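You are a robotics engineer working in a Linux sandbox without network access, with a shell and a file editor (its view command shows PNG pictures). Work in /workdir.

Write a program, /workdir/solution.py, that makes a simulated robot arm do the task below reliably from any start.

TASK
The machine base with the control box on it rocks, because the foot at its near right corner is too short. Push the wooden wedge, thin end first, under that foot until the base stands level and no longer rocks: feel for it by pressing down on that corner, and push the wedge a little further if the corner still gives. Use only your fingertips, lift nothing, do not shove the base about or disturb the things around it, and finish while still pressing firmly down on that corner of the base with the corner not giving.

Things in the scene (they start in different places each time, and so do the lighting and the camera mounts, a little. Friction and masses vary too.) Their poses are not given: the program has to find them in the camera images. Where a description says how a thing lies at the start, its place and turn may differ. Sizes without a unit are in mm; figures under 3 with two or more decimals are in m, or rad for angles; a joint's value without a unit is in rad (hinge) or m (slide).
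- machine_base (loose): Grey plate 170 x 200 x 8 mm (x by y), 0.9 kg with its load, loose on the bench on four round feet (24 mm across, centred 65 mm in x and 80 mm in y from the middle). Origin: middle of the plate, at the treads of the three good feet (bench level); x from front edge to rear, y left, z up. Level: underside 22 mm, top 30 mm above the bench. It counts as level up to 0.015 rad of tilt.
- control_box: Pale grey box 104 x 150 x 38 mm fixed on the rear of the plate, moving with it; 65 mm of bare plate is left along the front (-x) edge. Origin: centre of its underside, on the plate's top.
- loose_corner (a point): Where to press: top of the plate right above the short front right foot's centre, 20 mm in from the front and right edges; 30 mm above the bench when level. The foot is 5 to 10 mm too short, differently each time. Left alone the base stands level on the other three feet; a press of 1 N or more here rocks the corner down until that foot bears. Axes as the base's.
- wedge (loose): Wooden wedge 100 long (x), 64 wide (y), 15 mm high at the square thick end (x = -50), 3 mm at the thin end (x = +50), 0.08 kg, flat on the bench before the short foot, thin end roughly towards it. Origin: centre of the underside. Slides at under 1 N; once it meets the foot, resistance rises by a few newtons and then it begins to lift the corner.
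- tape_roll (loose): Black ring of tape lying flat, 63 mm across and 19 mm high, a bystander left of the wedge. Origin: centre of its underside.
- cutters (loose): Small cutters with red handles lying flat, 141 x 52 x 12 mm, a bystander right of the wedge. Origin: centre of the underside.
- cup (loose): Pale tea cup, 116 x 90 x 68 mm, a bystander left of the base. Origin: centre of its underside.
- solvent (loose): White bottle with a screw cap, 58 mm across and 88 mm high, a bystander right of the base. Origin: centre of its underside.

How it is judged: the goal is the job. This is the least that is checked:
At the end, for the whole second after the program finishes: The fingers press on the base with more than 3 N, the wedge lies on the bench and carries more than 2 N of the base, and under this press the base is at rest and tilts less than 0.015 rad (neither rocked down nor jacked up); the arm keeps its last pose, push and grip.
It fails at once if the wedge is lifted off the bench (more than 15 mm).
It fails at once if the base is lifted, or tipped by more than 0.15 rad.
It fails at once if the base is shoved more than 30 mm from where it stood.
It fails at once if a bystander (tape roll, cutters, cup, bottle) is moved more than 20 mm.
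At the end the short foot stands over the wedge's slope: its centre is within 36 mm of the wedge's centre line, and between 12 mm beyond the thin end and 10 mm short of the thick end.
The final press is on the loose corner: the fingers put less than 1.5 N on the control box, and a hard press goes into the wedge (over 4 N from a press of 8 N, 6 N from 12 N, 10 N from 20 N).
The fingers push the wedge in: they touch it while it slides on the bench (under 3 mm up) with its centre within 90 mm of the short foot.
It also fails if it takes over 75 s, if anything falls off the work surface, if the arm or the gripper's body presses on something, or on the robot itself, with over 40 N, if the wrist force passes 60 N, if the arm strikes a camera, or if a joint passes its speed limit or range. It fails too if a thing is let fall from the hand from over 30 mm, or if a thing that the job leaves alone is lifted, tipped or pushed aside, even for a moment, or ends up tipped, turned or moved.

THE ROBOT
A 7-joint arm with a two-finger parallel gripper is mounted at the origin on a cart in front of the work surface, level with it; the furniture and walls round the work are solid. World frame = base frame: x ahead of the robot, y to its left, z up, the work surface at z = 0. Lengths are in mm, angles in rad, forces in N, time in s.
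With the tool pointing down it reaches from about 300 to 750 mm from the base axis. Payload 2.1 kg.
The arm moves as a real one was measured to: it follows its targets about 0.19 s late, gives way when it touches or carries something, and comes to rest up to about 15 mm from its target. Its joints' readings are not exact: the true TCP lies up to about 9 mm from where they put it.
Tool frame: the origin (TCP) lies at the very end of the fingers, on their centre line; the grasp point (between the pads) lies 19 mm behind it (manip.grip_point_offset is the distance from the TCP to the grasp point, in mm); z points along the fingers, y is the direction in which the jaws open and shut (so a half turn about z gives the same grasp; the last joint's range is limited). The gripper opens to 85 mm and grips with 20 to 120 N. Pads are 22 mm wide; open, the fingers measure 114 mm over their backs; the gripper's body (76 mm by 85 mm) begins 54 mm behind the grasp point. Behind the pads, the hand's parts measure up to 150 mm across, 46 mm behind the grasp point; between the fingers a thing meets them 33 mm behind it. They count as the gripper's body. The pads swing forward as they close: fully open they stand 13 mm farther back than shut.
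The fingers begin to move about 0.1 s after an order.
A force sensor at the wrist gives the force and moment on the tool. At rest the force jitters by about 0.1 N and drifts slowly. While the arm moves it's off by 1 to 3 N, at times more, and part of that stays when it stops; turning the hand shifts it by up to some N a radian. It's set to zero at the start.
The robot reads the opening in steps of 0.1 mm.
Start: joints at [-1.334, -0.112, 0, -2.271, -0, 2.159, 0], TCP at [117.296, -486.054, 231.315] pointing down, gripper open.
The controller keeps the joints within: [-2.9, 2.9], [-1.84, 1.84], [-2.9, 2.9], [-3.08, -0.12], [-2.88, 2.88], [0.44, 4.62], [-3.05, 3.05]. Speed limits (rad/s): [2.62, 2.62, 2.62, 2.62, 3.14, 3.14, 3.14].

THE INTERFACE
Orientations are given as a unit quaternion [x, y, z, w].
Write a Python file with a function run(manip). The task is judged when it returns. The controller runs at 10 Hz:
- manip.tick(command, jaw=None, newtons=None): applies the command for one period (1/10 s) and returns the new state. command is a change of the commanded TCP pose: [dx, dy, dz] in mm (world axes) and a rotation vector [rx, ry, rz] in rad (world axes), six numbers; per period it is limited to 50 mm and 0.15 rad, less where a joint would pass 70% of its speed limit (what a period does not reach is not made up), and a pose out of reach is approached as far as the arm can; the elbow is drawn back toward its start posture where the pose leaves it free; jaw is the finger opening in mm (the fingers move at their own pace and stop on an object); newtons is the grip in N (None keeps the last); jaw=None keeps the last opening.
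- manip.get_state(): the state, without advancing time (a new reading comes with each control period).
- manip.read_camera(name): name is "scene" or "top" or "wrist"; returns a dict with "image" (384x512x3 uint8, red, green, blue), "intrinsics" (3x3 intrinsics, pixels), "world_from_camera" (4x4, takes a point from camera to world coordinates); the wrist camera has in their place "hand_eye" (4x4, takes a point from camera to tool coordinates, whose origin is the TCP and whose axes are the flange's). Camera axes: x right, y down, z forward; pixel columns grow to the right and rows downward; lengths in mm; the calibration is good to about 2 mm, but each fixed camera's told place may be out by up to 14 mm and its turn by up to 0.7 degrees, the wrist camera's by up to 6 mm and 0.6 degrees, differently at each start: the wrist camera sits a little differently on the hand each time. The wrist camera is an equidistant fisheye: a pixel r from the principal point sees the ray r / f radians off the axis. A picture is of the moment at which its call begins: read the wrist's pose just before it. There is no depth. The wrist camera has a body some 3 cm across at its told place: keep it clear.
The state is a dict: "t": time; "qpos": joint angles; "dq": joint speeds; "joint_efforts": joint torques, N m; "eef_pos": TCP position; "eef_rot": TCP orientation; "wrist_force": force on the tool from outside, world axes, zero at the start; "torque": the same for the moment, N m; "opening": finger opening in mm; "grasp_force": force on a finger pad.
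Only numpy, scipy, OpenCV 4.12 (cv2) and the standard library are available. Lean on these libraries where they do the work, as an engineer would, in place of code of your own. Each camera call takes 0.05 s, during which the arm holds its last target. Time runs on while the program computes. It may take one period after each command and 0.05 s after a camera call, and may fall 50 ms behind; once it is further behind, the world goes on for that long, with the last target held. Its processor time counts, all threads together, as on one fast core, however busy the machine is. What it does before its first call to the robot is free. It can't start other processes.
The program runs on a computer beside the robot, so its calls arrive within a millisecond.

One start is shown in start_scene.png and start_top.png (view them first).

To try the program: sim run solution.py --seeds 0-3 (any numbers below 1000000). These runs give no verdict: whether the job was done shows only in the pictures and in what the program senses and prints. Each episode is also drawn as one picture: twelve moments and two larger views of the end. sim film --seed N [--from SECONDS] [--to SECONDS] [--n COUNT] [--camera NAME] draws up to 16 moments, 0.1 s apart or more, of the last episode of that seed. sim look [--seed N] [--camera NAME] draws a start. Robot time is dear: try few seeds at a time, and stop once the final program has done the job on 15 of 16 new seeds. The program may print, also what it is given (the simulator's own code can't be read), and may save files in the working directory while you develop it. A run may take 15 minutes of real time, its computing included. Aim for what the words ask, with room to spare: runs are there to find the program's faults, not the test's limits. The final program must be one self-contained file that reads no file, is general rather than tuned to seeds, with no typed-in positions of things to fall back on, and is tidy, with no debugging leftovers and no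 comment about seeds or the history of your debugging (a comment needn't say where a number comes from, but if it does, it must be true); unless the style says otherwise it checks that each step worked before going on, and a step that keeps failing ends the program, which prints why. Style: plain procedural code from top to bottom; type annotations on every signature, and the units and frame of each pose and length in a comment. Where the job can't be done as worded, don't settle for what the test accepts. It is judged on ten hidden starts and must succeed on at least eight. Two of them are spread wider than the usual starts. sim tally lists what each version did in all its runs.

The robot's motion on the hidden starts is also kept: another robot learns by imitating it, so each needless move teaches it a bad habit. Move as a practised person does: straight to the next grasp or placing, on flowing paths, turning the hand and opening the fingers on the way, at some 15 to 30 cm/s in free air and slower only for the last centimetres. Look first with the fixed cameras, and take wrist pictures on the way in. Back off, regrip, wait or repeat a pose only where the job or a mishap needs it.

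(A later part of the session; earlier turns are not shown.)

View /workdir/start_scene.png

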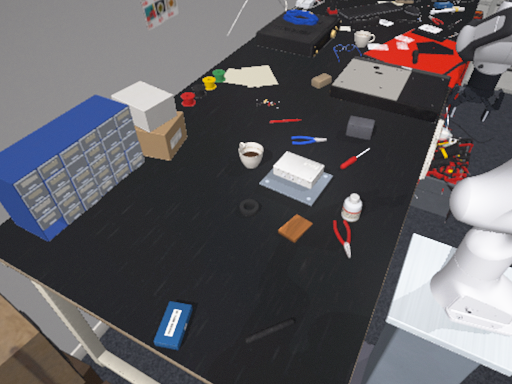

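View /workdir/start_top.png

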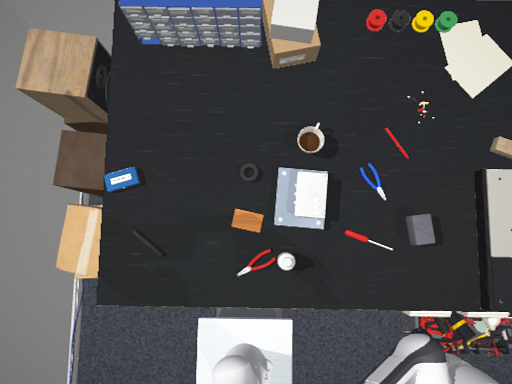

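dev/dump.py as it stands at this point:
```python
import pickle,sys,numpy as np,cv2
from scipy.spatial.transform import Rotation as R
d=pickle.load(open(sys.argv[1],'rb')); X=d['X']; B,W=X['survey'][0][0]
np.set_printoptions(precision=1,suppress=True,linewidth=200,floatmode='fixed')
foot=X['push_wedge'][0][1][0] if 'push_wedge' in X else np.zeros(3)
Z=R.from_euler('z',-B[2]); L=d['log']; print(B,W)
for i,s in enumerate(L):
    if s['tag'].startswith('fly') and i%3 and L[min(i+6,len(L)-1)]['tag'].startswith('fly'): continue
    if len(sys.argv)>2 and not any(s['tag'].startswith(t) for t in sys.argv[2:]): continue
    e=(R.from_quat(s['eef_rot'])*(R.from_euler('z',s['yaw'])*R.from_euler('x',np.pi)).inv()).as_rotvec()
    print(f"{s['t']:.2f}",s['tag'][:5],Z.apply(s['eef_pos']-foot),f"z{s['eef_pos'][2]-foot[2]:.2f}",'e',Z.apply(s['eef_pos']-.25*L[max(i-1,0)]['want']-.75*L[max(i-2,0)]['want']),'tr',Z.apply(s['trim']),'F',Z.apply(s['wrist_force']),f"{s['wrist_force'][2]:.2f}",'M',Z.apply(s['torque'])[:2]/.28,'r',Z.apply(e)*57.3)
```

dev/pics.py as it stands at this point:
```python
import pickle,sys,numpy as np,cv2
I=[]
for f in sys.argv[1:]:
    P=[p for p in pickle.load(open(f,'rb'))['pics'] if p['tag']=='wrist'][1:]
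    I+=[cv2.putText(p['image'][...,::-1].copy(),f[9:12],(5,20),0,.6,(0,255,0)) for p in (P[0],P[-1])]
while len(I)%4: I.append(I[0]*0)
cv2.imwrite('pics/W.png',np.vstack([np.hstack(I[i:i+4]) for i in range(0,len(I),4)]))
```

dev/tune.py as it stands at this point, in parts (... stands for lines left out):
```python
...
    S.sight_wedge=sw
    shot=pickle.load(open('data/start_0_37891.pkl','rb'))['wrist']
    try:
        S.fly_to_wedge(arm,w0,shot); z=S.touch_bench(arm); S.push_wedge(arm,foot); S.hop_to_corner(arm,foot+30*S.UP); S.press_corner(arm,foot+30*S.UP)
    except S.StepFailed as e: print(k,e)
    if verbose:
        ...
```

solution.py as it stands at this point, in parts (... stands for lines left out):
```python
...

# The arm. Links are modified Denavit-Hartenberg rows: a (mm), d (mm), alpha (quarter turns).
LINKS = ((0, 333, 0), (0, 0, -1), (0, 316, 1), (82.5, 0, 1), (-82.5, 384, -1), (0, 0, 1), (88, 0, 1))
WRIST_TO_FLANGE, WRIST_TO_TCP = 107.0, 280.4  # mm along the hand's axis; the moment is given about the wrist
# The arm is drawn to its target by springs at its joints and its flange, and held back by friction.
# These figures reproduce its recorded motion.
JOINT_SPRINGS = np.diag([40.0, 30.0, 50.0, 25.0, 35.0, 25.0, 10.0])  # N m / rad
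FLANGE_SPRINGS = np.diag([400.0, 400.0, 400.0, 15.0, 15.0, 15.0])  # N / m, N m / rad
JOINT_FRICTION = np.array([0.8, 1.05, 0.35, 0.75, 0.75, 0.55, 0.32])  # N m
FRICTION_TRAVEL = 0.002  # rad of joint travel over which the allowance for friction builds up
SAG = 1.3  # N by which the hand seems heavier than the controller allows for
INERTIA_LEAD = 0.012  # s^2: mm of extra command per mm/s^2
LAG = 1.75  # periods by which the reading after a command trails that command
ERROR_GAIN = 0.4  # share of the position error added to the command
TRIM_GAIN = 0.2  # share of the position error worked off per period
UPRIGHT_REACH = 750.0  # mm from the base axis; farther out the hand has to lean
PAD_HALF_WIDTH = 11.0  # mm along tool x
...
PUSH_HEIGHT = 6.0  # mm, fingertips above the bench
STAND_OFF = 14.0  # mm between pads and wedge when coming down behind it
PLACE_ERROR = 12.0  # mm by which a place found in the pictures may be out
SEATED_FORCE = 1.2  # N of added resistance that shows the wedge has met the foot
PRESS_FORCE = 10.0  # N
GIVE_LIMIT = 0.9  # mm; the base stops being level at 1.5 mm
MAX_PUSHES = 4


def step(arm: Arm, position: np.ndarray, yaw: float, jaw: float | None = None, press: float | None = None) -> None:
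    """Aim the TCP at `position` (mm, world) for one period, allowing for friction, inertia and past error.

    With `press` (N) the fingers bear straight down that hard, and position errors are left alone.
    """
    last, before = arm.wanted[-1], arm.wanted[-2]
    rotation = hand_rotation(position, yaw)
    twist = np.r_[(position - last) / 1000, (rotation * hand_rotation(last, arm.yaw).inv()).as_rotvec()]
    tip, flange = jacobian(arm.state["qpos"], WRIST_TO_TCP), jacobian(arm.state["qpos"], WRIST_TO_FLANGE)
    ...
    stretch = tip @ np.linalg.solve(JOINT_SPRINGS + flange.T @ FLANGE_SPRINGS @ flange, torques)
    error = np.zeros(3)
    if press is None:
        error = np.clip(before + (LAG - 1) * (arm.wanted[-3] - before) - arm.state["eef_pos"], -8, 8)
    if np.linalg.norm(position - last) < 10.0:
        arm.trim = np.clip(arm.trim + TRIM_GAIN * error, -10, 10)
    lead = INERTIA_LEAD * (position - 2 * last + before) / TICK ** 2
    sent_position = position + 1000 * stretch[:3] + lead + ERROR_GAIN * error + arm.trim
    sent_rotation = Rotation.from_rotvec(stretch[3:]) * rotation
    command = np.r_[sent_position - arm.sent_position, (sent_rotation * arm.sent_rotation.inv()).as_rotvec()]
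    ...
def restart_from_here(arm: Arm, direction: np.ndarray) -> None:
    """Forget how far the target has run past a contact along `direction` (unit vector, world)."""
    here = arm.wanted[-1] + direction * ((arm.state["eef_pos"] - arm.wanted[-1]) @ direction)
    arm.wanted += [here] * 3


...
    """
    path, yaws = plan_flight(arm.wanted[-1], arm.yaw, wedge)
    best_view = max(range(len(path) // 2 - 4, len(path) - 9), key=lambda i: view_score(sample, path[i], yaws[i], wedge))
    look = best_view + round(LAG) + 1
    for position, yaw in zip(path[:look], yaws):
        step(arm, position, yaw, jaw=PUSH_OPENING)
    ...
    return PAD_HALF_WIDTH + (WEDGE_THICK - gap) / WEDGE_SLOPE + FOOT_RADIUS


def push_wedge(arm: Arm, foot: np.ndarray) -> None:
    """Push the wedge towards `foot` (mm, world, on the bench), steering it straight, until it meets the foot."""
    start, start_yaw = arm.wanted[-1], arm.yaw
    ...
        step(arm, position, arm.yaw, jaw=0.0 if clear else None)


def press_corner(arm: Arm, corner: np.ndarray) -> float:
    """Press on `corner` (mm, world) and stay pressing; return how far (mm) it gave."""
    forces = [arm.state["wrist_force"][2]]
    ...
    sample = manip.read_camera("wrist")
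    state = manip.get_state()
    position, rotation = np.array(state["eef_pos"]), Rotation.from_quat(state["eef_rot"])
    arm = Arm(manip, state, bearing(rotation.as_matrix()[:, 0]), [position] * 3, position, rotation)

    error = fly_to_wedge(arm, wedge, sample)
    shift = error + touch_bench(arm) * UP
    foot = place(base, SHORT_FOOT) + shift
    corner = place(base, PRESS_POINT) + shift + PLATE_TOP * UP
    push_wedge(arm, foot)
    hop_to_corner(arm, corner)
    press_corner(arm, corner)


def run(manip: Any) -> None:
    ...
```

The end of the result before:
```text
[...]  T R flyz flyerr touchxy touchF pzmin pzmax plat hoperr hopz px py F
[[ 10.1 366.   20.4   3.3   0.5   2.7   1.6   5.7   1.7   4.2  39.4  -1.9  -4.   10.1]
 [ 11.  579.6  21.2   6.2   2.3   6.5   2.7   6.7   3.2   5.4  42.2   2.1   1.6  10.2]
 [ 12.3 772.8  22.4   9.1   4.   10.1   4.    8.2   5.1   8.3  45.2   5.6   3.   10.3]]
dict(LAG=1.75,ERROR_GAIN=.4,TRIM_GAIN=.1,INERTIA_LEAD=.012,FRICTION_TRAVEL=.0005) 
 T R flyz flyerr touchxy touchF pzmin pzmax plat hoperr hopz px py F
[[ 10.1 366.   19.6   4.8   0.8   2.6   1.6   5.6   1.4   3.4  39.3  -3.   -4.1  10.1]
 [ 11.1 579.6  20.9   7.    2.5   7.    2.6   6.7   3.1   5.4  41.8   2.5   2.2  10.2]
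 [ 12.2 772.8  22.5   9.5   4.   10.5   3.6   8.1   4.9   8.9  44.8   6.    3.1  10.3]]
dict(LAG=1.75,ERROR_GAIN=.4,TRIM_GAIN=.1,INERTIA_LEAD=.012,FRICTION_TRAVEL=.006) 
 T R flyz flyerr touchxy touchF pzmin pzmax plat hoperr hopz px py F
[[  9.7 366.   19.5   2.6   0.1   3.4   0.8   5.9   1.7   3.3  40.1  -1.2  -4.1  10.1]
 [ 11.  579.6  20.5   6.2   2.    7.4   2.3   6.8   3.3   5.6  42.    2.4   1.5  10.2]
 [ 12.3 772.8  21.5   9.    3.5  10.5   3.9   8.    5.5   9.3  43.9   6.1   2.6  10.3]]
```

```bash
cd /workdir; export OMP_NUM_THREADS=1; python3 - <<'E'
s=open('solution.py').read()
def sub(a,b,new):
    global s
    i=s.index(a); j=s.index(b,i); s=s[:i]+new+s[j:]
sub("INERTIA_LEAD =","WRIST_TO_FLANGE," if s.index("WRIST_TO_FLANGE,")>s.index("INERTIA_LEAD =") and 0 else "ERROR_GAIN =","LAG = 2  # periods by which the arm follows late\n")
s=s.replace("ERROR_GAIN = 0.4","ERROR_GAIN = 0.3").replace("TRIM_GAIN = 0.2","TRIM_GAIN = 0.08").replace("FRICTION_TRAVEL = 0.002","FRICTION_TRAVEL = 0.004")
s=s.replace("    last, before = arm.wanted[-1], arm.wanted[-2]\n","    last = arm.wanted[-1]\n").replace("before + (LAG - 1) * (arm.wanted[-3] - before)","arm.wanted[-1 - LAG]")
s=s.replace("    lead = INERTIA_LEAD * (position - 2 * last + before) / TICK ** 2\n","").replace("+ lead ","").replace("friction, inertia and past error","friction and past error").replace("round(LAG)","LAG").replace("[here] * 3","[here] * (LAG + 1)").replace("[position] * 3","[position] * (LAG + 1)")
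sub("def push_wedge","def press_corner",'''def push_wedge(arm: Arm, foot: np.ndarray, top_speed: float) -> None:
    """Push the wedge towards `foot` (mm, world, on the bench), steering it straight, until it meets the foot.

    It goes at `top_speed` (mm/s) only as far as no foot can be met.
    """
    start, start_yaw = arm.wanted[-1], arm.yaw
    direction = heading(bearing(foot - start))
    turn = wrap(bearing(direction) - start_yaw, -np.pi / 2, np.pi)
    distance = (foot - start) @ direction
    earliest = distance - seated_distance(FOOT_GAPS[0])  # mm of travel, as are the next two
    latest = distance - seated_distance(FOOT_GAPS[1])
    travel, speed, readings = 0.0, 0.0, []
    while travel < latest + 2 * PLACE_ERROR:
        speed = min(speed + 20.0, top_speed, np.sqrt(FEEL_SPEED ** 2 + 300.0 * max(earliest - PLACE_ERROR - travel, 0)))
        travel += speed * TICK
        position = np.r_[(start + travel * direction)[:2], foot[2] + PUSH_HEIGHT]
        step(arm, position, start_yaw + turn * ease((travel - STAND_OFF) / 40.0))
        readings.append(resistance(arm.state, direction))
        if len(readings) < 5:
            continue
        rise = readings[-1] - np.median(readings[-15:-1])
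        if rise > SEATED_FORCE and travel > earliest - 1.5 * PLACE_ERROR:
            restart_from_here(arm, direction)
            return
        if rise > STUCK_FORCE:
            raise StepFailed("the wedge stuck before it could have reached the foot")
    raise StepFailed("the wedge went all the way in without meeting the foot")


def hop_to_corner(arm: Arm, corner: np.ndarray) -> None:
    """Draw back from the wedge and arc over to just above `corner` (mm, world), shutting the fingers."""
    start = arm.wanted[-1]
    back = heading(bearing(start - corner))
    goal = corner + 6.0 * UP
    for position in curve([start, start + 25.0 * back + 45.0 * UP, goal + 50.0 * UP, goal], 180.0, 10.0):
        clear = arm.state["eef_pos"][2] > corner[2] - PLATE_TOP + WEDGE_THICK
        step(arm, position, arm.yaw, jaw=0.0 if clear else None)


def hop_to_wedge(arm: Arm, pushed_to: np.ndarray) -> None:
    """Let go of the corner and arc back to a little behind `pushed_to` (mm, world), spreading the fingers."""
    restart_from_here(arm, UP)
    start = arm.wanted[-1]
    goal = pushed_to + STAND_OFF * heading(bearing(pushed_to - start))
    for position in curve([start, start + 35.0 * UP, goal + 60.0 * UP, goal], 180.0, 0.0):
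        clear = arm.state["eef_pos"][2] > start[2] + 3.0
        step(arm, position, arm.yaw, jaw=PUSH_OPENING if clear else None)


''')
s=s.replace("SEATED_FORCE =","FEEL_SPEED = 25.0  # mm/s while feeling for the foot\nSEATED_FORCE =",1).replace("PRESS_FORCE =","STUCK_FORCE = 6.0  # N\nPRESS_FORCE =",1)
s=s.replace('''    push_wedge(arm, foot)
    hop_to_corner(arm, corner)
    press_corner(arm, corner)
''','''    for attempt in range(MAX_PUSHES):
        push_wedge(arm, foot, FEEL_SPEED if attempt else 80.0)
        pushed_to = arm.wanted[-1]
        hop_to_corner(arm, corner)
        give = press_corner(arm, corner)
        if give < GIVE_LIMIT:
            return
        hop_to_wedge(arm, pushed_to)
    raise StepFailed("the corner still gives")
''')
open('solution.py','w').write(s)
E
sed -i 's/S.push_wedge(arm,foot)/S.push_wedge(arm,foot,80.)/' dev/tune.py; python3 dev/tune.py {} {} | head -5
cat > dev/under.py <<'E'

STOP=100.
_res=resistance; _pc=press_corner; _pw=push_wedge; _N=[0]
def push_wedge(arm,foot,v):
    _X['foot']=foot; _N[0]+=1; return _pw(arm,foot,v)
def resistance(s,d):
    return _res(s,d)+(3 if _N[0]==1 and (_X['foot']-s['eef_pos'])@d<STOP else 0)
def press_corner(arm,c):
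    r=_pc(arm,c); return r+10 if _N[0]==1 else r
E
cat solution.py dev/wrap.py dev/under.py > dev/t.py; sim run dev/t.py --seeds 2-3; python3 dev/dump.py data/run_002*;python3 dev/pics.py data/run_00[23]*
```

```bash
cd /workdir; python3 dev/dump.py data/run_003* touch push hop press
```

View /workdir/pics/W.png

```text
{} 
 T R flyz flyerr touchxy touchF pzmin pzmax plat hoperr hopz px py F
[[ 10.  366.   18.7   2.7   1.4   3.1   2.4   5.6   1.9   2.8  39.9  -2.2  -3.5  10.1]
 [ 11.1 579.6  19.7   4.7   3.5   5.6   4.2   7.2   3.7   5.1  42.2   2.    1.4  10.2]
 [ 12.4 772.8  21.    7.7   5.7   8.    5.5   9.4   4.9   7.3  44.    3.5   2.5  10.2]]
seed 2: ran (19.98 s, 0.08 s of it while the program computed)
  peaks (forces smoothed over 0.04 s; joint_speed as a share of its limit): {'wrist_N': 11.84, 'joint_speed': 0.47}
  printed:
    /workdir/data/run_003_21058.pkl
    sight_wedge [array([ -3.1 , -15.78,   0.  ])]
    touch_bench [2.2231785356820084]
    press_corner [10.0, 0.0]
seed 3: ran (18.99 s, 0.19 s of it while the program computed)
  peaks (forces smoothed over 0.04 s; joint_speed as a share of its limit): {'wrist_N': 9.97, 'joint_speed': 0.29}
  printed:
    /workdir/data/run_002_35378.pkl
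    sight_wedge [array([2.98, 2.79, 0.  ])]
    touch_bench [3.7407461946622442]
    press_corner [10.0, 0.0]
seed 2 drawn, picture: /workdir/pics/film_13_2.png
seed 3 drawn, picture: /workdir/pics/film_13_3.png
2 run
[586.8  20.9   1.8] [ 702.3 -155.1    1.6]
0.39 fly_t [-351.9  636.0  226.9] z226.87 e [-1.1  4.4  0.3] tr [0.0 0.0 0.0] F [0.0 0.1 0.1] 0.09 M [-0.0  0.0] r [ 0.0 -0.1  0.0]
0.69 fly_t [-349.3  621.2  225.7] z225.71 e [-1.3  1.6 -0.1] tr [ 0.0  0.0 -0.0] F [-0.2  0.7  0.0] 0.00 M [0.3 0.1] r [ 0.1 -0.1  0.0]
0.99 fly_t [-336.4  561.5  222.1] z222.09 e [-2.1  0.3  0.1] tr [ 0.0  0.0 -0.0] F [ 0.2  0.2 -0.3] -0.34 M [0.1 0.0] r [ 0.2 -0.0  0.2]
1.29 fly_t [-313.4  481.1  219.1] z219.14 e [2.0 0.6 2.4] tr [ 0.0  0.0 -0.0] F [-0.0 -0.2  0.1] 0.09 M [-0.1 -0.1] r [0.3 0.4 0.4]
1.59 fly_t [-293.9  402.4  212.3] z212.34 e [2.5 2.7 1.1] tr [ 0.0  0.0 -0.0] F [-1.3  0.9  1.0] 1.00 M [-0.1 -0.0] r [-0.1  0.3  0.4]
1.89 fly_t [-275.7  322.4  206.6] z206.63 e [1.7 3.6 1.4] tr [ 0.0  0.0 -0.0] F [-0.9 -0.5 -1.9] -1.91 M [-0.1 -0.0] r [-0.1  0.5  1.0]
2.19 fly_t [-254.9  243.2  200.2] z200.17 e [3.6 5.1 2.0] tr [ 0.0  0.0 -0.0] F [ 0.4  0.2 -1.2] -1.15 M [-0.1 -0.1] r [-0.2  0.6  1.6]
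2.49 fly_t [-233.9  164.5  192.2] z192.25 e [5.8 6.8 4.3] tr [ 0.0  0.0 -0.0] F [-0.8  0.8 -0.6] -0.58 M [-0.1 -0.0] r [-0.2  0.3  1.9]
2.79 fly_t [-215.6   89.3  174.2] z174.23 e [6.2 7.9 4.8] tr [ 0.0  0.0 -0.0] F [-0.6 -0.4  0.4] 0.40 M [-0.2 -0.1] r [-0.2 -0.0  1.9]
3.09 fly_t [-206.4   36.5  137.3] z137.25 e [3.6 5.0 2.3] tr [ 0.0  0.0 -0.0] F [ 0.0  1.5 -0.3] -0.30 M [-0.3  0.1] r [-0.3  0.0  1.5]
3.44 fly_t [-203.8   17.2   76.1] z76.11 e [ 2.0  3.8 -3.0] tr [ 0.0  0.0 -0.0] F [ 0.3  0.8 -0.2] -0.20 M [-0.3  0.0] r [0.5 0.1 0.9]
3.54 fly_t [-203.9   16.5   61.2] z61.20 e [ 1.2  4.9 -0.4] tr [ 0.0  0.0 -0.0] F [ 0.7  0.5 -0.4] -0.40 M [-0.1  0.1] r [0.6 0.2 0.8]
3.64 fly_t [-204.0   16.0   47.7] z47.68 e [0.4 5.8 1.1] tr [ 0.0  0.0 -0.0] F [-0.5  0.0 -0.1] -0.10 M [-0.1  0.0] r [0.7 0.4 0.6]
3.74 fly_t [-204.1   14.7   35.6] z35.59 e [-0.3  5.7  1.6] tr [-0.0 -0.4  0.2] F [ 0.1 -0.1  0.3] 0.30 M [-0.2 -0.1] r [0.7 0.6 0.5]
3.84 fly_t [-204.3   12.8   25.1] z25.05 e [-1.0  4.7  1.2] tr [-0.0 -0.9  0.3] F [-0.1 -0.1 -0.5] -0.45 M [-0.2 -0.0] r [0.8 0.7 0.5]
3.94 fly_t [-204.7   11.3   16.5] z16.49 e [-1.6  3.4  0.4] tr [ 0.0 -1.2  0.3] F [ 0.4 -0.1 -0.2] -0.19 M [-0.1  0.0] r [0.8 0.9 0.5]
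4.04 touch [-205.0   10.2   10.2] z10.23 e [-1.9  2.3 -0.6] tr [ 0.2 -1.5  0.4] F [-0.4 -0.2 -0.5] -0.50 M [-0.2  0.0] r [0.9 1.1 0.5]
4.14 touch [-205.2    9.5    6.4] z6.38 e [-2.1  1.6 -1.2] tr [ 0.3 -1.7  0.5] F [-0.3 -0.1 -0.7] -0.72 M [-0.2 -0.0] r [0.8 1.1 0.4]
4.24 touch [-205.3    9.0    4.3] z4.34 e [-2.2  1.1 -0.8] tr [ 0.5 -1.8  0.7] F [-0.1 -0.2 -0.3] -0.31 M [-0.2 -0.0] r [0.8 1.2 0.3]
4.34 touch [-205.3    8.8    2.9] z2.93 e [-2.2  0.9  0.3] tr [ 0.7 -1.9  0.8] F [-0.3  0.3 -0.3] -0.31 M [-0.1 -0.1] r [0.8 1.2 0.2]
4.44 touch [-205.1    8.7    1.4] z1.41 e [-2.0  0.8  1.3] tr [ 0.8 -2.0  0.8] F [-0.1  0.4  0.2] 0.16 M [-0.2 -0.0] r [0.8 1.2 0.1]
4.54 touch [-205.1    8.5    0.0] z0.00 e [-1.9  0.6  2.4] tr [ 1.0 -2.1  0.8] F [1.6 3.9 2.6] 2.59 M [ 2.8 -1.2] r [0.8 1.3 0.0]
4.64 push_ [-205.1    8.1   -0.0] z-0.02 e [-2.0  0.2  4.8] tr [ 1.2 -2.1  0.8] F [1.1 3.2 6.3] 6.28 M [ 2.4 -1.0] r [ 0.7  1.3 -0.1]
4.74 push_ [-204.8    7.6    0.6] z0.65 e [-2.1 -0.3  4.2] tr [ 1.3 -2.1  0.8] F [-0.2  0.2 -0.6] -0.56 M [-0.1 -0.0] r [ 0.7  1.3 -0.2]
4.84 push_ [-202.7    6.2    2.6] z2.60 e [-2.6 -1.5 -3.4] tr [ 1.4 -2.1  0.7] F [ 0.0  0.1 -0.7] -0.66 M [-0.2  0.0] r [ 0.6  1.3 -0.1]
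4.94 push_ [-198.3    5.2    4.2] z4.24 e [-2.7 -2.4 -1.8] tr [ 1.6 -2.0  1.0] F [-0.3  0.6 -0.4] -0.44 M [-0.2  0.0] r [ 0.6  1.2 -0.2]
5.04 push_ [-191.6    4.0    5.2] z5.18 e [-2.5 -3.3 -0.8] tr [ 1.7 -1.8  1.1] F [-0.5 -0.2 -0.5] -0.52 M [-0.2  0.1] r [ 0.5  1.2 -1.1]
5.14 push_ [-183.6    3.1    5.6] z5.58 e [-2.5 -3.9 -0.4] tr [ 1.7 -1.5  1.2] F [-0.3 -0.2 -0.2] -0.21 M [-0.2  0.1] r [ 0.5  1.1 -2.0]
5.24 push_ [-175.4    2.6    5.5] z5.51 e [-2.3 -4.1 -0.5] tr [ 1.7 -1.2  1.2] F [-1.3 -0.2  0.6] 0.65 M [-0.2  0.2] r [ 0.5  1.2 -2.4]
5.34 push_ [-167.6    2.5    5.5] z5.51 e [-2.5 -3.9 -0.5] tr [ 1.8 -0.8  1.3] F [-0.5  0.1  0.2] 0.24 M [-0.2  0.2] r [ 0.4  1.2 -1.9]
5.44 push_ [-159.8    2.6    5.5] z5.50 e [-2.7 -3.5 -0.5] tr [ 1.8 -0.5  1.3] F [-0.6 -0.1  0.5] 0.51 M [-0.1  0.2] r [ 0.4  1.1 -0.9]
5.54 push_ [-151.7    2.8    5.5] z5.47 e [-2.6 -3.0 -0.5] tr [ 1.9 -0.2  1.4] F [-0.6 -0.5 -0.9] -0.89 M [-0.2  0.2] r [ 0.4  1.1 -0.2]
5.64 push_ [-143.0    2.7    5.4] z5.38 e [-1.8 -2.8 -0.6] tr [1.9 0.0 1.4] F [-0.7 -0.0  0.1] 0.10 M [-0.2  0.2] r [0.4 1.1 0.3]
5.74 push_ [-134.5    2.6    5.4] z5.36 e [-1.2 -2.5 -0.6] tr [1.9 0.2 1.5] F [0.2 0.1 0.2] 0.21 M [-0.2  0.2] r [0.4 1.0 0.5]
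5.84 push_ [-126.9    2.7    5.3] z5.32 e [-0.7 -2.2 -0.7] tr [1.8 0.5 1.5] F [-0.3  0.5 -0.3] -0.34 M [-0.1  0.0] r [0.4 1.0 0.7]
5.94 push_ [-120.9    3.1    5.4] z5.37 e [-0.2 -1.6 -0.6] tr [1.8 0.6 1.6] F [ 0.5 -0.2 -0.4] -0.45 M [-0.2  0.0] r [0.5 1.0 0.7]
6.04 push_ [-117.0    3.6    5.5] z5.46 e [ 0.0 -1.0 -0.5] tr [1.7 0.8 1.6] F [-0.1  0.3 -0.1] -0.14 M [-0.2 -0.0] r [0.5 1.0 0.7]
6.14 push_ [-114.6    4.1    5.6] z5.63 e [-0.1 -0.3 -0.4] tr [1.7 0.8 1.7] F [-0.3  0.1 -0.4] -0.37 M [-0.2  0.1] r [0.5 1.0 0.7]
6.24 push_ [-112.9    4.6    5.8] z5.80 e [-0.9  0.2 -0.2] tr [1.6 0.9 1.7] F [-0.1  0.4 -0.1] -0.06 M [-0.1  0.1] r [0.5 1.0 0.7]
6.34 push_ [-111.0    4.8    5.9] z5.88 e [-1.5  0.5 -0.1] tr [1.6 0.9 1.7] F [-0.3  0.1 -0.5] -0.45 M [-0.1  0.1] r [0.5 1.0 0.7]
6.44 push_ [-108.6    4.7    5.9] z5.87 e [-1.6  0.6 -0.1] tr [1.7 0.8 1.7] F [-0.4  0.1 -0.4] -0.43 M [-0.1  0.1] r [0.5 1.0 0.7]
6.54 push_ [-105.9    4.5    5.8] z5.85 e [-1.3  0.4 -0.2] tr [1.8 0.8 1.7] F [-0.2  0.3 -0.3] -0.35 M [-0.1  0.1] r [0.5 1.0 0.7]
6.64 push_ [-103.0    4.2    5.9] z5.86 e [-0.9  0.2 -0.1] tr [1.8 0.7 1.7] F [ 0.2 -0.1 -0.1] -0.05 M [-0.1  0.2] r [0.5 1.0 0.7]
6.74 push_ [-100.2    4.0    5.8] z5.83 e [-0.6  0.1 -0.2] tr [1.9 0.7 1.7] F [-0.1 -0.1 -0.3] -0.25 M [-0.2  0.1] r [0.5 1.0 0.7]
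6.84 push_ [-97.7   3.9   5.9] z5.87 e [-0.6  0.1 -0.1] tr [1.9 0.7 1.8] F [-0.2  0.2 -0.8] -0.83 M [-0.1  0.1] r [0.5 1.0 0.7]
6.94 hop_t [-95.3   3.8   5.9] z5.90 e [-0.7  0.2 -0.1] tr [1.9 0.7 1.8] F [ 0.2  0.2 -0.6] -0.63 M [-0.1 -0.0] r [0.5 1.0 0.7]
7.04 hop_t [-95.1   3.7   6.7] z6.66 e [-0.8  0.0 -0.0] tr [1.7 0.7 1.8] F [-0.1  0.0 -0.6] -0.61 M [-0.2 -0.2] r [0.5 1.0 0.6]
7.14 hop_t [-97.9   4.2   9.6] z9.55 e [ 1.6  0.4 -1.1] tr [1.5 0.7 1.7] F [-0.2 -0.4 -1.6] -1.59 M [-0.1 -0.1] r [0.4 1.1 0.3]
7.24 hop_t [-100.2    4.9   15.8] z15.79 e [ 0.4  1.0 -3.0] tr [1.5 0.7 1.7] F [-0.6 -0.3 -1.2] -1.22 M [-0.1  0.1] r [ 0.5  1.0 -0.0]
7.34 hop_t [-99.6   4.1  25.2] z25.24 e [-1.8  0.3 -3.5] tr [1.5 0.7 1.7] F [-1.3  0.4 -0.3] -0.26 M [-0.1  0.2] r [ 0.4  1.0 -0.1]
7.44 hop_t [-94.6   2.4  36.4] z36.38 e [-4.6 -1.3 -2.4] tr [1.5 0.7 1.7] F [-1.3  0.2 -0.3] -0.32 M [-0.1  0.2] r [0.3 1.0 0.1]
7.54 hop_t [-83.4   0.3  47.2] z47.15 e [-6.6 -3.1 -1.1] tr [1.5 0.7 1.7] F [-1.4 -0.5 -0.2] -0.20 M [-0.0  0.2] r [0.2 1.1 0.3]
7.64 hop_t [-66.6  -1.9  55.5] z55.52 e [-6.1 -5.0  0.2] tr [1.5 0.7 1.7] F [-0.7  0.1  0.6] 0.61 M [-0.1  0.1] r [0.0 1.2 0.5]
7.74 hop_t [-47.0  -2.1  60.3] z60.33 e [-3.4 -5.0  1.0] tr [1.5 0.7 1.7] F [-0.4  0.3  0.5] 0.51 M [-0.1 -0.1] r [0.2 1.2 0.6]
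7.84 hop_t [-28.5  -1.3  61.7] z61.70 e [-0.5 -3.8  1.6] tr [1.5 0.7 1.7] F [-0.7  0.9  0.6] 0.56 M [-0.2 -0.3] r [0.3 1.2 0.7]
7.94 hop_t [-13.9  -0.0  59.7] z59.74 e [ 1.2 -2.3  2.0] tr [1.2 1.0 1.6] F [1.2 0.4 0.7] 0.72 M [-0.2 -0.4] r [0.4 1.2 0.7]
8.04 hop_t [-4.3  1.2 54.6] z54.63 e [ 1.4 -0.9  1.9] tr [0.9 1.2 1.6] F [ 0.6  0.1 -0.0] -0.03 M [-0.2 -0.3] r [0.4 1.1 0.7]
8.14 hop_t [ 0.3  3.1 48.6] z48.57 e [0.8 1.1 2.2] tr [0.7 1.3 1.5] F [ 0.3  0.4 -0.2] -0.17 M [-0.1 -0.3] r [0.4 1.1 0.7]
8.24 hop_t [ 1.4  4.4 42.8] z42.78 e [-0.1  2.4  2.0] tr [0.6 1.2 1.5] F [ 0.1  0.4 -0.5] -0.46 M [-0.1 -0.1] r [0.5 1.0 0.6]
8.34 press [ 1.0  4.8 38.3] z38.33 e [-1.0  2.8  1.0] tr [0.6 1.0 1.4] F [-0.5  0.2 -0.2] -0.23 M [-0.1 -0.0] r [0.5 1.0 0.6]
8.44 press [ 0.7  4.9 35.7] z35.73 e [-1.3  2.9 -0.1] tr [0.6 0.8 1.3] F [-0.2  0.0 -0.3] -0.33 M [-0.2 -0.1] r [0.5 1.0 0.6]
8.54 press [ 0.7  5.0 34.6] z34.64 e [-1.3  3.0 -0.5] tr [0.8 0.5 1.4] F [-0.1  0.1 -0.5] -0.45 M [-0.1 -0.1] r [0.5 1.0 0.6]
8.64 press [ 0.7  4.8 34.5] z34.54 e [-1.3  2.8  0.1] tr [0.9 0.3 1.4] F [ 0.1  0.2 -0.3] -0.33 M [-0.1 -0.1] r [0.5 1.0 0.6]
8.74 press [ 0.9  4.7 34.5] z34.54 e [-1.1  2.7  0.8] tr [1.0 0.1 1.4] F [ 0.1  0.1 -0.4] -0.36 M [-0.1 -0.1] r [0.4 1.1 0.6]
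8.84 press [ 0.9  4.6 34.4] z34.38 e [-1.1  2.6  1.4] tr [ 1.1 -0.1  1.4] F [ 0.1  0.2 -0.4] -0.39 M [-0.2 -0.2] r [0.4 1.1 0.6]
8.94 press [ 1.1  4.6 33.8] z33.81 e [-0.9  2.6  1.5] tr [ 1.1 -0.3  1.3] F [-0.0 -0.1 -0.3] -0.27 M [-0.1 -0.1] r [0.4 1.1 0.6]
9.04 press [ 1.2  4.6 32.9] z32.85 e [-0.8  2.6  1.2] tr [ 1.2 -0.6  1.2] F [ 0.3 -0.1 -0.3] -0.25 M [-0.2 -0.1] r [0.4 1.1 0.6]
9.14 press [ 1.2  4.7 31.8] z31.79 e [-0.8  2.7  0.9] tr [ 1.3 -0.8  1.1] F [-0.2 -0.0 -0.3] -0.29 M [-0.2 -0.1] r [0.5 1.1 0.6]
9.24 press [ 1.3  4.7 30.8] z30.77 e [-0.7  2.7  0.5] tr [ 1.3 -1.0  1.0] F [-0.0  0.2 -0.2] -0.23 M [-0.2 -0.1] r [0.5 1.1 0.6]
9.34 press [ 1.4  4.8 29.9] z29.91 e [-0.6  2.8  0.4] tr [ 1.4 -1.2  1.0] F [-0.0  0.4 -0.1] -0.12 M [-0.2 -0.0] r [0.5 1.1 0.6]
9.44 press [ 1.3  4.7 29.7] z29.71 e [-0.7  2.7  0.9] tr [ 1.4 -1.4  1.0] F [-0.0  0.7  0.9] 0.90 M [ 0.3 -0.2] r [0.5 1.1 0.5]
9.54 press [ 1.4  4.7 29.7] z29.67 e [-0.6  2.7  1.5] tr [ 1.5 -1.6  0.9] F [-0.1  0.6  0.9] 0.87 M [ 0.2 -0.1] r [0.5 1.1 0.5]
9.64 press [ 1.4  4.7 29.6] z29.56 e [-0.6  2.7  2.1] tr [ 1.5 -1.8  0.8] F [0.0 0.6 1.0] 1.04 M [ 0.3 -0.0] r [0.5 1.2 0.5]
9.74 press [ 1.3  4.7 29.4] z29.44 e [-0.7  2.7  2.7] tr [ 1.6 -2.1  0.7] F [-0.1  0.8  1.9] 1.90 M [ 0.5 -0.0] r [0.5 1.2 0.5]
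9.84 press [ 1.3  4.7 29.4] z29.40 e [-0.7  2.7  3.4] tr [ 1.6 -2.3  0.5] F [-0.1  0.9  2.2] 2.24 M [ 0.7 -0.1] r [0.5 1.2 0.5]
9.94 press [ 1.3  4.7 29.3] z29.30 e [-0.7  2.7  4.0] tr [ 1.6 -2.3  0.5] F [-0.1  1.1  3.3] 3.30 M [ 0.8 -0.1] r [0.5 1.2 0.4]
10.04 press [ 1.3  4.7 29.1] z29.13 e [-0.7  2.7  4.3] tr [ 1.6 -2.3  0.5] F [0.1 0.9 5.0] 5.00 M [ 0.6 -0.1] r [0.5 1.2 0.4]
10.14 press [ 1.3  4.8 29.0] z29.01 e [-0.7  2.8  4.2] tr [ 1.6 -2.3  0.5] F [0.0 1.1 6.9] 6.87 M [ 0.7 -0.2] r [0.5 1.2 0.4]
10.24 press [ 1.3  4.8 28.9] z28.90 e [-0.7  2.8  4.1] tr [ 1.6 -2.3  0.5] F [-0.2  0.9  8.1] 8.06 M [ 0.8 -0.2] r [0.5 1.2 0.3]
10.34 press [ 1.3  4.8 28.9] z28.87 e [-0.7  2.8  4.1] tr [ 1.6 -2.3  0.5] F [-0.2  1.0  8.6] 8.65 M [ 0.8 -0.1] r [0.5 1.2 0.3]
10.44 press [ 1.3  4.8 28.9] z28.86 e [-0.7  2.8  4.1] tr [ 1.6 -2.3  0.5] F [-0.2  1.1  9.0] 9.03 M [ 0.8 -0.1] r [0.5 1.1 0.3]
10.54 press [ 1.3  4.8 28.8] z28.82 e [-0.7  2.8  4.0] tr [ 1.6 -2.3  0.5] F [-0.1  1.0  9.5] 9.50 M [ 0.7 -0.1] r [0.5 1.2 0.3]
10.64 press [ 1.3  4.9 28.8] z28.79 e [-0.7  2.9  4.0] tr [ 1.6 -2.3  0.5] F [-0.1  1.1  9.5] 9.49 M [ 0.9 -0.1] r [0.5 1.2 0.3]
10.74 press [ 1.3  4.8 28.8] z28.82 e [-0.7  2.8  4.0] tr [ 1.6 -2.3  0.5] F [-0.1  1.0  9.6] 9.56 M [ 0.8 -0.1] r [0.5 1.2 0.2]
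10.84 press [ 1.3  4.8 28.8] z28.80 e [-0.7  2.8  4.0] tr [ 1.6 -2.3  0.5] F [-0.1  1.0  9.5] 9.50 M [0.8 0.0] r [0.5 1.2 0.2]
10.94 press [ 1.3  4.9 28.8] z28.81 e [-0.7  2.9  4.0] tr [ 1.6 -2.3  0.5] F [-0.2  1.0  9.7] 9.69 M [ 0.8 -0.0] r [0.5 1.2 0.2]
11.04 press [ 1.3  4.9 28.8] z28.79 e [-0.7  2.9  4.0] tr [ 1.6 -2.3  0.5] F [-0.1  1.0  9.7] 9.68 M [ 0.8 -0.1] r [0.5 1.2 0.2]
11.14 hop_t [ 1.3  4.8 28.9] z28.88 e [-0.7  2.8  4.1] tr [ 1.7 -2.5  0.5] F [0.0 1.6 8.8] 8.81 M [ 1.5 -0.2] r [0.5 1.2 0.2]
11.24 hop_t [ 1.3  4.5 29.6] z29.60 e [-0.7  2.5  3.1] tr [ 1.7 -2.7  0.5] F [0.5 1.7 0.7] 0.75 M [ 1.1 -0.5] r [0.4 1.2 0.2]
11.34 hop_t [ 0.7  3.7 31.7] z31.74 e [-0.2  1.7 -1.7] tr [ 1.7 -2.7  0.5] F [ 0.3  0.3 -0.7] -0.71 M [-0.1 -0.3] r [0.4 1.1 0.1]
11.44 hop_t [-2.6  2.1 36.9] z36.89 e [ 1.0 -0.1 -3.5] tr [ 1.7 -2.7  0.5] F [ 1.2  0.4 -0.6] -0.60 M [-0.1 -0.4] r [0.4 1.0 0.1]
11.54 hop_t [-11.0   0.2  44.2] z44.17 e [ 2.5 -2.1 -2.9] tr [ 1.7 -2.7  0.5] F [1.3 0.2 0.2] 0.20 M [-0.1 -0.4] r [0.4 0.8 0.0]
11.64 hop_t [-25.5  -0.2  50.7] z50.66 e [ 3.4 -2.8 -1.0] tr [ 1.7 -2.7  0.5] F [-0.3 -0.8  0.1] 0.07 M [-0.2 -0.2] r [ 0.3  0.6 -0.1]
11.74 hop_t [-44.1   1.6  55.0] z55.05 e [ 2.5 -1.3  1.9] tr [ 1.7 -2.7  0.5] F [ 0.8 -0.5 -0.4] -0.40 M [-0.1 -0.0] r [ 0.2  0.5 -0.3]
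11.84 hop_t [-63.5   3.9  55.8] z55.81 e [0.7 0.7 4.4] tr [ 1.7 -2.7  0.5] F [ 0.2 -0.1 -0.4] -0.37 M [-0.0  0.1] r [ 0.2  0.4 -0.4]
11.94 hop_t [-80.9   5.5  52.1] z52.06 e [-0.2  2.0  5.4] tr [ 1.7 -2.7  0.5] F [-0.0 -0.6  0.3] 0.27 M [-0.1  0.2] r [ 0.1  0.3 -0.5]
12.04 hop_t [-93.9   6.9  44.3] z44.34 e [-0.2  3.2  4.9] tr [ 1.7 -2.7  0.5] F [-0.8  0.2 -0.2] -0.20 M [-0.1  0.2] r [ 0.2  0.2 -0.5]
12.14 hop_t [-102.7    7.1   34.5] z34.47 e [0.2 3.2 3.5] tr [ 2.0 -3.0  0.2] F [-0.7 -0.3  0.4] 0.43 M [-0.1  0.2] r [ 0.3  0.1 -0.5]
12.24 hop_t [-107.6    6.5   24.2] z24.18 e [0.6 2.5 1.9] tr [ 2.1 -3.2  0.1] F [-0.5  0.3  0.2] 0.23 M [-0.1  0.1] r [ 0.3  0.0 -0.4]
12.34 hop_t [-109.5    5.3   15.2] z15.21 e [1.2 1.3 0.2] tr [ 2.1 -3.5  0.1] F [-0.6  0.3 -0.4] -0.40 M [-0.1  0.1] r [ 0.4  0.0 -0.4]
12.44 hop_t [-110.0    4.2    8.8] z8.76 e [ 1.5  0.1 -1.0] tr [ 2.0 -3.6  0.2] F [-0.2 -0.1 -0.9] -0.90 M [-0.1  0.1] r [ 0.4  0.0 -0.3]
12.54 hop_t [-110.4    3.3    5.5] z5.47 e [ 1.3 -0.8 -1.6] tr [ 1.9 -3.6  0.4] F [-0.0 -0.1 -0.6] -0.58 M [-0.2  0.0] r [ 0.3  0.0 -0.3]
12.64 hop_t [-110.6    2.6    4.9] z4.88 e [ 1.1 -1.5 -1.5] tr [ 1.8 -3.5  0.5] F [-0.2 -0.2 -0.5] -0.54 M [-0.1  0.0] r [ 0.3  0.0 -0.3]
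12.74 hop_t [-110.9    1.8    5.6] z5.55 e [ 0.8 -2.2 -0.7] tr [ 1.7 -3.4  0.7] F [-0.0  0.0 -0.3] -0.29 M [-0.2  0.1] r [ 0.2  0.1 -0.3]
12.84 hop_t [-111.1    1.4    5.9] z5.95 e [ 0.5 -2.7 -0.2] tr [ 1.6 -3.2  0.7] F [ 0.0  0.2 -0.0] -0.05 M [-0.2 -0.0] r [ 0.2  0.1 -0.3]
12.94 push_ [-111.1    1.3    6.0] z6.02 e [ 0.6 -2.7 -0.1] tr [ 1.6 -3.0  0.7] F [ 0.0  0.1 -0.2] -0.18 M [-0.1  0.0] r [ 0.2  0.1 -0.3]
13.04 push_ [-111.1    1.3    6.0] z6.01 e [ 0.1 -2.7  0.0] tr [ 1.5 -2.8  0.7] F [ 0.0  0.2 -0.2] -0.20 M [-0.1  0.0] r [ 0.2  0.1 -0.3]
13.14 push_ [-110.5    1.3    5.7] z5.71 e [-1.4 -2.7 -0.3] tr [ 1.5 -2.6  0.7] F [-0.3  0.1 -0.1] -0.09 M [-0.1  0.1] r [ 0.2  0.1 -0.3]
13.24 push_ [-108.3    1.2    4.8] z4.76 e [-1.7 -2.7 -1.2] tr [ 1.6 -2.3  0.8] F [-0.5  0.5 -0.4] -0.36 M [-0.1  0.1] r [ 0.2  0.1 -0.1]
13.34 push_ [-104.6    1.0    4.2] z4.16 e [-0.5 -2.8 -1.8] tr [ 1.7 -2.1  0.9] F [-0.2  0.3  0.2] 0.25 M [-0.1  0.0] r [ 0.2  0.1 -0.0]
13.44 push_ [-100.7    0.8    4.4] z4.35 e [ 0.9 -2.9 -1.6] tr [ 1.6 -1.9  1.0] F [-0.0 -0.1 -0.3] -0.27 M [-0.1  0.0] r [0.2 0.1 0.0]
13.54 push_ [-97.6   0.7   5.0] z5.01 e [ 1.5 -2.9 -1.0] tr [ 1.5 -1.7  1.1] F [-0.0  0.4 -0.9] -0.88 M [-0.2 -0.0] r [0.2 0.1 0.1]
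13.64 push_ [-95.2   0.9   5.7] z5.68 e [ 1.4 -2.6 -0.3] tr [ 1.4 -1.4  1.2] F [-0.2 -0.3 -0.3] -0.26 M [-0.1 -0.0] r [0.2 0.1 0.1]
13.74 push_ [-93.4   1.2   6.0] z6.03 e [ 0.6 -2.2  0.0] tr [ 1.2 -1.2  1.2] F [-0.5  0.2 -0.2] -0.21 M [-0.2  0.2] r [0.2 0.1 0.1]
13.84 push_ [-91.8   1.5   6.0] z5.99 e [-0.3 -1.8 -0.0] tr [ 1.1 -1.1  1.2] F [-0.8  0.2 -0.1] -0.07 M [-0.1  0.5] r [0.2 0.1 0.0]
13.94 push_ [-90.3   1.6   6.0] z6.03 e [-1.3 -1.7  0.0] tr [ 1.1 -0.9  1.2] F [-1.8  0.2 -0.3] -0.27 M [-0.0  1.9] r [0.1 0.1 0.0]
14.04 hop_t [-89.8   1.7   6.1] z6.06 e [-3.2 -1.5  0.1] tr [ 1.1 -0.8  1.2] F [-2.2 -0.2 -0.7] -0.74 M [-0.3  2.5] r [ 0.1  0.1 -0.0]
14.14 hop_t [-90.1   1.7   6.4] z6.37 e [-3.7 -1.4 -0.3] tr [ 1.0 -0.6  1.2] F [ 0.1  0.5 -0.5] -0.48 M [-0.1 -0.0] r [ 0.0  0.2 -0.1]
14.24 hop_t [-90.4   1.7   8.7] z8.70 e [ 1.7 -1.6 -1.8] tr [ 1.0 -0.5  1.2] F [-0.1  0.3 -1.3] -1.35 M [-0.1  0.0] r [ 0.1  0.2 -0.1]
14.34 hop_t [-90.9   1.9  14.7] z14.66 e [ 2.5 -1.4 -3.7] tr [ 1.0 -0.5  1.2] F [-0.5 -0.1 -1.3] -1.30 M [0.0 0.1] r [ 0.1  0.2 -0.1]
14.44 hop_t [-90.5   1.3  24.2] z24.20 e [ 0.8 -2.0 -4.1] tr [ 1.0 -0.5  1.2] F [-0.4  0.1 -0.8] -0.80 M [-0.1  0.2] r [ 0.1  0.2 -0.1]
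14.54 hop_t [-87.0   0.3  35.5] z35.48 e [-2.5 -2.9 -2.8] tr [ 1.0 -0.5  1.2] F [-1.0  0.2 -0.2] -0.16 M [-0.0  0.3] r [ 0.1  0.2 -0.0]
14.64 hop_t [-77.5  -1.1  46.5] z46.49 e [-4.9 -4.1 -1.3] tr [ 1.0 -0.5  1.2] F [-1.5  0.4  0.0] 0.02 M [-0.0  0.2] r [0.0 0.2 0.0]
14.74 hop_t [-62.0  -3.1  55.1] z55.14 e [-5.1 -5.9 -0.0] tr [ 1.0 -0.5  1.2] F [0.7 0.4 0.8] 0.80 M [-0.2  0.2] r [-0.2  0.3  0.1]
14.84 hop_t [-43.1  -3.4  60.1] z60.08 e [-2.4 -6.0  0.8] tr [ 1.0 -0.5  1.2] F [-0.9  0.7  0.5] 0.49 M [-0.2 -0.0] r [-0.1  0.2  0.1]
14.94 hop_t [-24.9  -2.6  61.4] z61.39 e [ 1.0 -5.0  1.3] tr [ 1.0 -0.5  1.2] F [0.6 0.6 0.4] 0.44 M [-0.1 -0.2] r [0.1 0.2 0.2]
15.04 hop_t [-10.5  -1.4  59.2] z59.21 e [ 3.0 -3.6  1.6] tr [ 0.7 -0.1  1.1] F [0.3 0.8 0.0] 0.04 M [-0.1 -0.3] r [0.2 0.1 0.2]
15.14 hop_t [-1.9  0.1 54.0] z53.99 e [ 2.9 -2.0  1.6] tr [0.2 0.2 1.1] F [ 1.1 -0.4  0.5] 0.53 M [-0.2 -0.3] r [0.2 0.2 0.2]
15.24 hop_t [ 1.7  2.1 47.9] z47.87 e [1.9 0.1 1.8] tr [-0.1  0.3  1.1] F [ 0.4  0.8 -0.1] -0.07 M [-0.1 -0.1] r [0.3 0.2 0.1]
15.34 hop_t [ 2.2  3.5 42.1] z42.12 e [0.6 1.5 1.5] tr [-0.3  0.3  1.1] F [ 0.0  0.2 -0.6] -0.61 M [-0.1  0.1] r [0.3 0.1 0.1]
15.44 press [ 2.3  3.8 37.8] z37.82 e [0.3 1.8 0.6] tr [-0.4  0.2  1.0] F [-0.6  0.3 -0.4] -0.44 M [-0.1  0.0] r [0.3 0.1 0.1]
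15.54 press [ 2.3  3.9 35.4] z35.38 e [ 0.3  1.9 -0.4] tr [-0.4  0.1  1.0] F [-0.3 -0.2 -0.5] -0.53 M [-0.1 -0.1] r [0.3 0.1 0.1]
15.64 press [ 2.3  3.8 34.5] z34.48 e [ 0.3  1.8 -0.6] tr [-0.4 -0.1  1.1] F [-0.0 -0.3 -0.1] -0.11 M [-0.1 -0.1] r [0.3 0.1 0.1]
15.74 press [ 2.3  3.7 34.4] z34.41 e [ 0.3  1.7 -0.0] tr [-0.4 -0.2  1.1] F [-0.0 -0.3 -0.1] -0.13 M [-0.1 -0.1] r [0.3 0.1 0.1]
15.84 press [ 2.3  3.6 34.4] z34.41 e [0.3 1.6 0.7] tr [-0.5 -0.4  1.1] F [-0.0 -0.2 -0.1] -0.12 M [-0.1 -0.1] r [0.3 0.1 0.1]
15.94 press [ 2.3  3.6 34.2] z34.25 e [0.3 1.6 1.2] tr [-0.5 -0.5  1.1] F [-0.1 -0.3 -0.1] -0.09 M [-0.2 -0.1] r [0.3 0.1 0.1]
16.04 press [ 2.2  3.6 33.6] z33.63 e [0.2 1.6 1.3] tr [-0.5 -0.6  1.0] F [-0.2  0.1 -0.1] -0.13 M [-0.1 -0.0] r [0.3 0.1 0.1]
16.14 press [ 2.3  3.6 32.7] z32.71 e [0.3 1.6 1.1] tr [-0.5 -0.8  0.9] F [-0.1  0.2 -0.2] -0.16 M [-0.2 -0.0] r [0.3 0.1 0.1]
16.24 press [ 2.3  3.7 31.7] z31.65 e [0.3 1.7 0.7] tr [-0.6 -0.9  0.9] F [-0.2 -0.1  0.1] 0.09 M [-0.2  0.0] r [0.3 0.1 0.1]
16.34 press [ 2.3  3.8 30.6] z30.63 e [0.3 1.8 0.4] tr [-0.6 -1.0  0.8] F [-0.2 -0.0 -0.2] -0.21 M [-0.2 -0.0] r [0.3 0.1 0.1]
16.44 press [ 2.3  3.7 29.8] z29.85 e [0.3 1.7 0.3] tr [-0.6 -1.2  0.8] F [0.1 0.5 2.2] 2.23 M [ 0.2 -0.2] r [0.3 0.1 0.1]
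16.54 press [ 2.3  3.7 29.8] z29.84 e [0.3 1.7 1.0] tr [-0.6 -1.2  0.8] F [0.1 1.2 1.7] 1.72 M [ 0.9 -0.2] r [0.3 0.1 0.1]
16.64 press [ 2.4  3.7 29.7] z29.74 e [0.4 1.7 1.4] tr [-0.6 -1.2  0.8] F [0.2 1.2 3.6] 3.58 M [ 0.8 -0.2] r [0.3 0.1 0.1]
16.74 press [ 2.3  3.9 29.5] z29.51 e [0.3 1.9 1.2] tr [-0.6 -1.2  0.8] F [-0.1  0.7  5.5] 5.54 M [ 0.5 -0.0] r [0.3 0.1 0.1]
16.84 press [ 2.4  3.9 29.4] z29.41 e [0.4 1.9 1.1] tr [-0.6 -1.2  0.8] F [-0.2  0.4  7.0] 6.97 M [0.3 0.1] r [0.3 0.1 0.1]
16.94 press [ 2.4  3.9 29.3] z29.35 e [0.4 1.9 1.0] tr [-0.6 -1.2  0.8] F [-0.1  0.6  8.1] 8.10 M [0.3 0.2] r [0.3 0.1 0.1]
17.04 press [ 2.4  3.9 29.3] z29.29 e [0.4 1.9 1.0] tr [-0.6 -1.2  0.8] F [-0.3  0.6  8.8] 8.81 M [0.3 0.2] r [0.3 0.1 0.1]
17.14 press [ 2.4  3.9 29.3] z29.29 e [0.4 1.9 1.0] tr [-0.6 -1.2  0.8] F [-0.2  0.5  9.0] 8.99 M [0.2 0.3] r [0.3 0.1 0.1]
17.24 press [ 2.4  4.0 29.3] z29.26 e [0.4 2.0 1.0] tr [-0.6 -1.2  0.8] F [-0.4  0.5  9.3] 9.33 M [0.3 0.2] r [0.3 0.1 0.1]
17.34 press [ 2.4  4.0 29.2] z29.25 e [0.4 2.0 0.9] tr [-0.6 -1.2  0.8] F [-0.3  0.5  9.5] 9.51 M [0.3 0.3] r [0.3 0.1 0.1]
17.44 press [ 2.4  4.0 29.2] z29.23 e [0.4 2.0 0.9] tr [-0.6 -1.2  0.8] F [-0.3  0.6  9.6] 9.62 M [0.3 0.2] r [0.3 0.1 0.1]
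17.54 press [ 2.4  3.9 29.3] z29.26 e [0.4 1.9 1.0] tr [-0.6 -1.2  0.8] F [-0.3  0.5  9.5] 9.55 M [0.3 0.3] r [0.3 0.1 0.1]
17.64 press [ 2.4  4.0 29.2] z29.21 e [0.4 2.0 0.9] tr [-0.6 -1.2  0.8] F [-0.3  0.5  9.5] 9.53 M [0.3 0.3] r [0.3 0.1 0.1]
```

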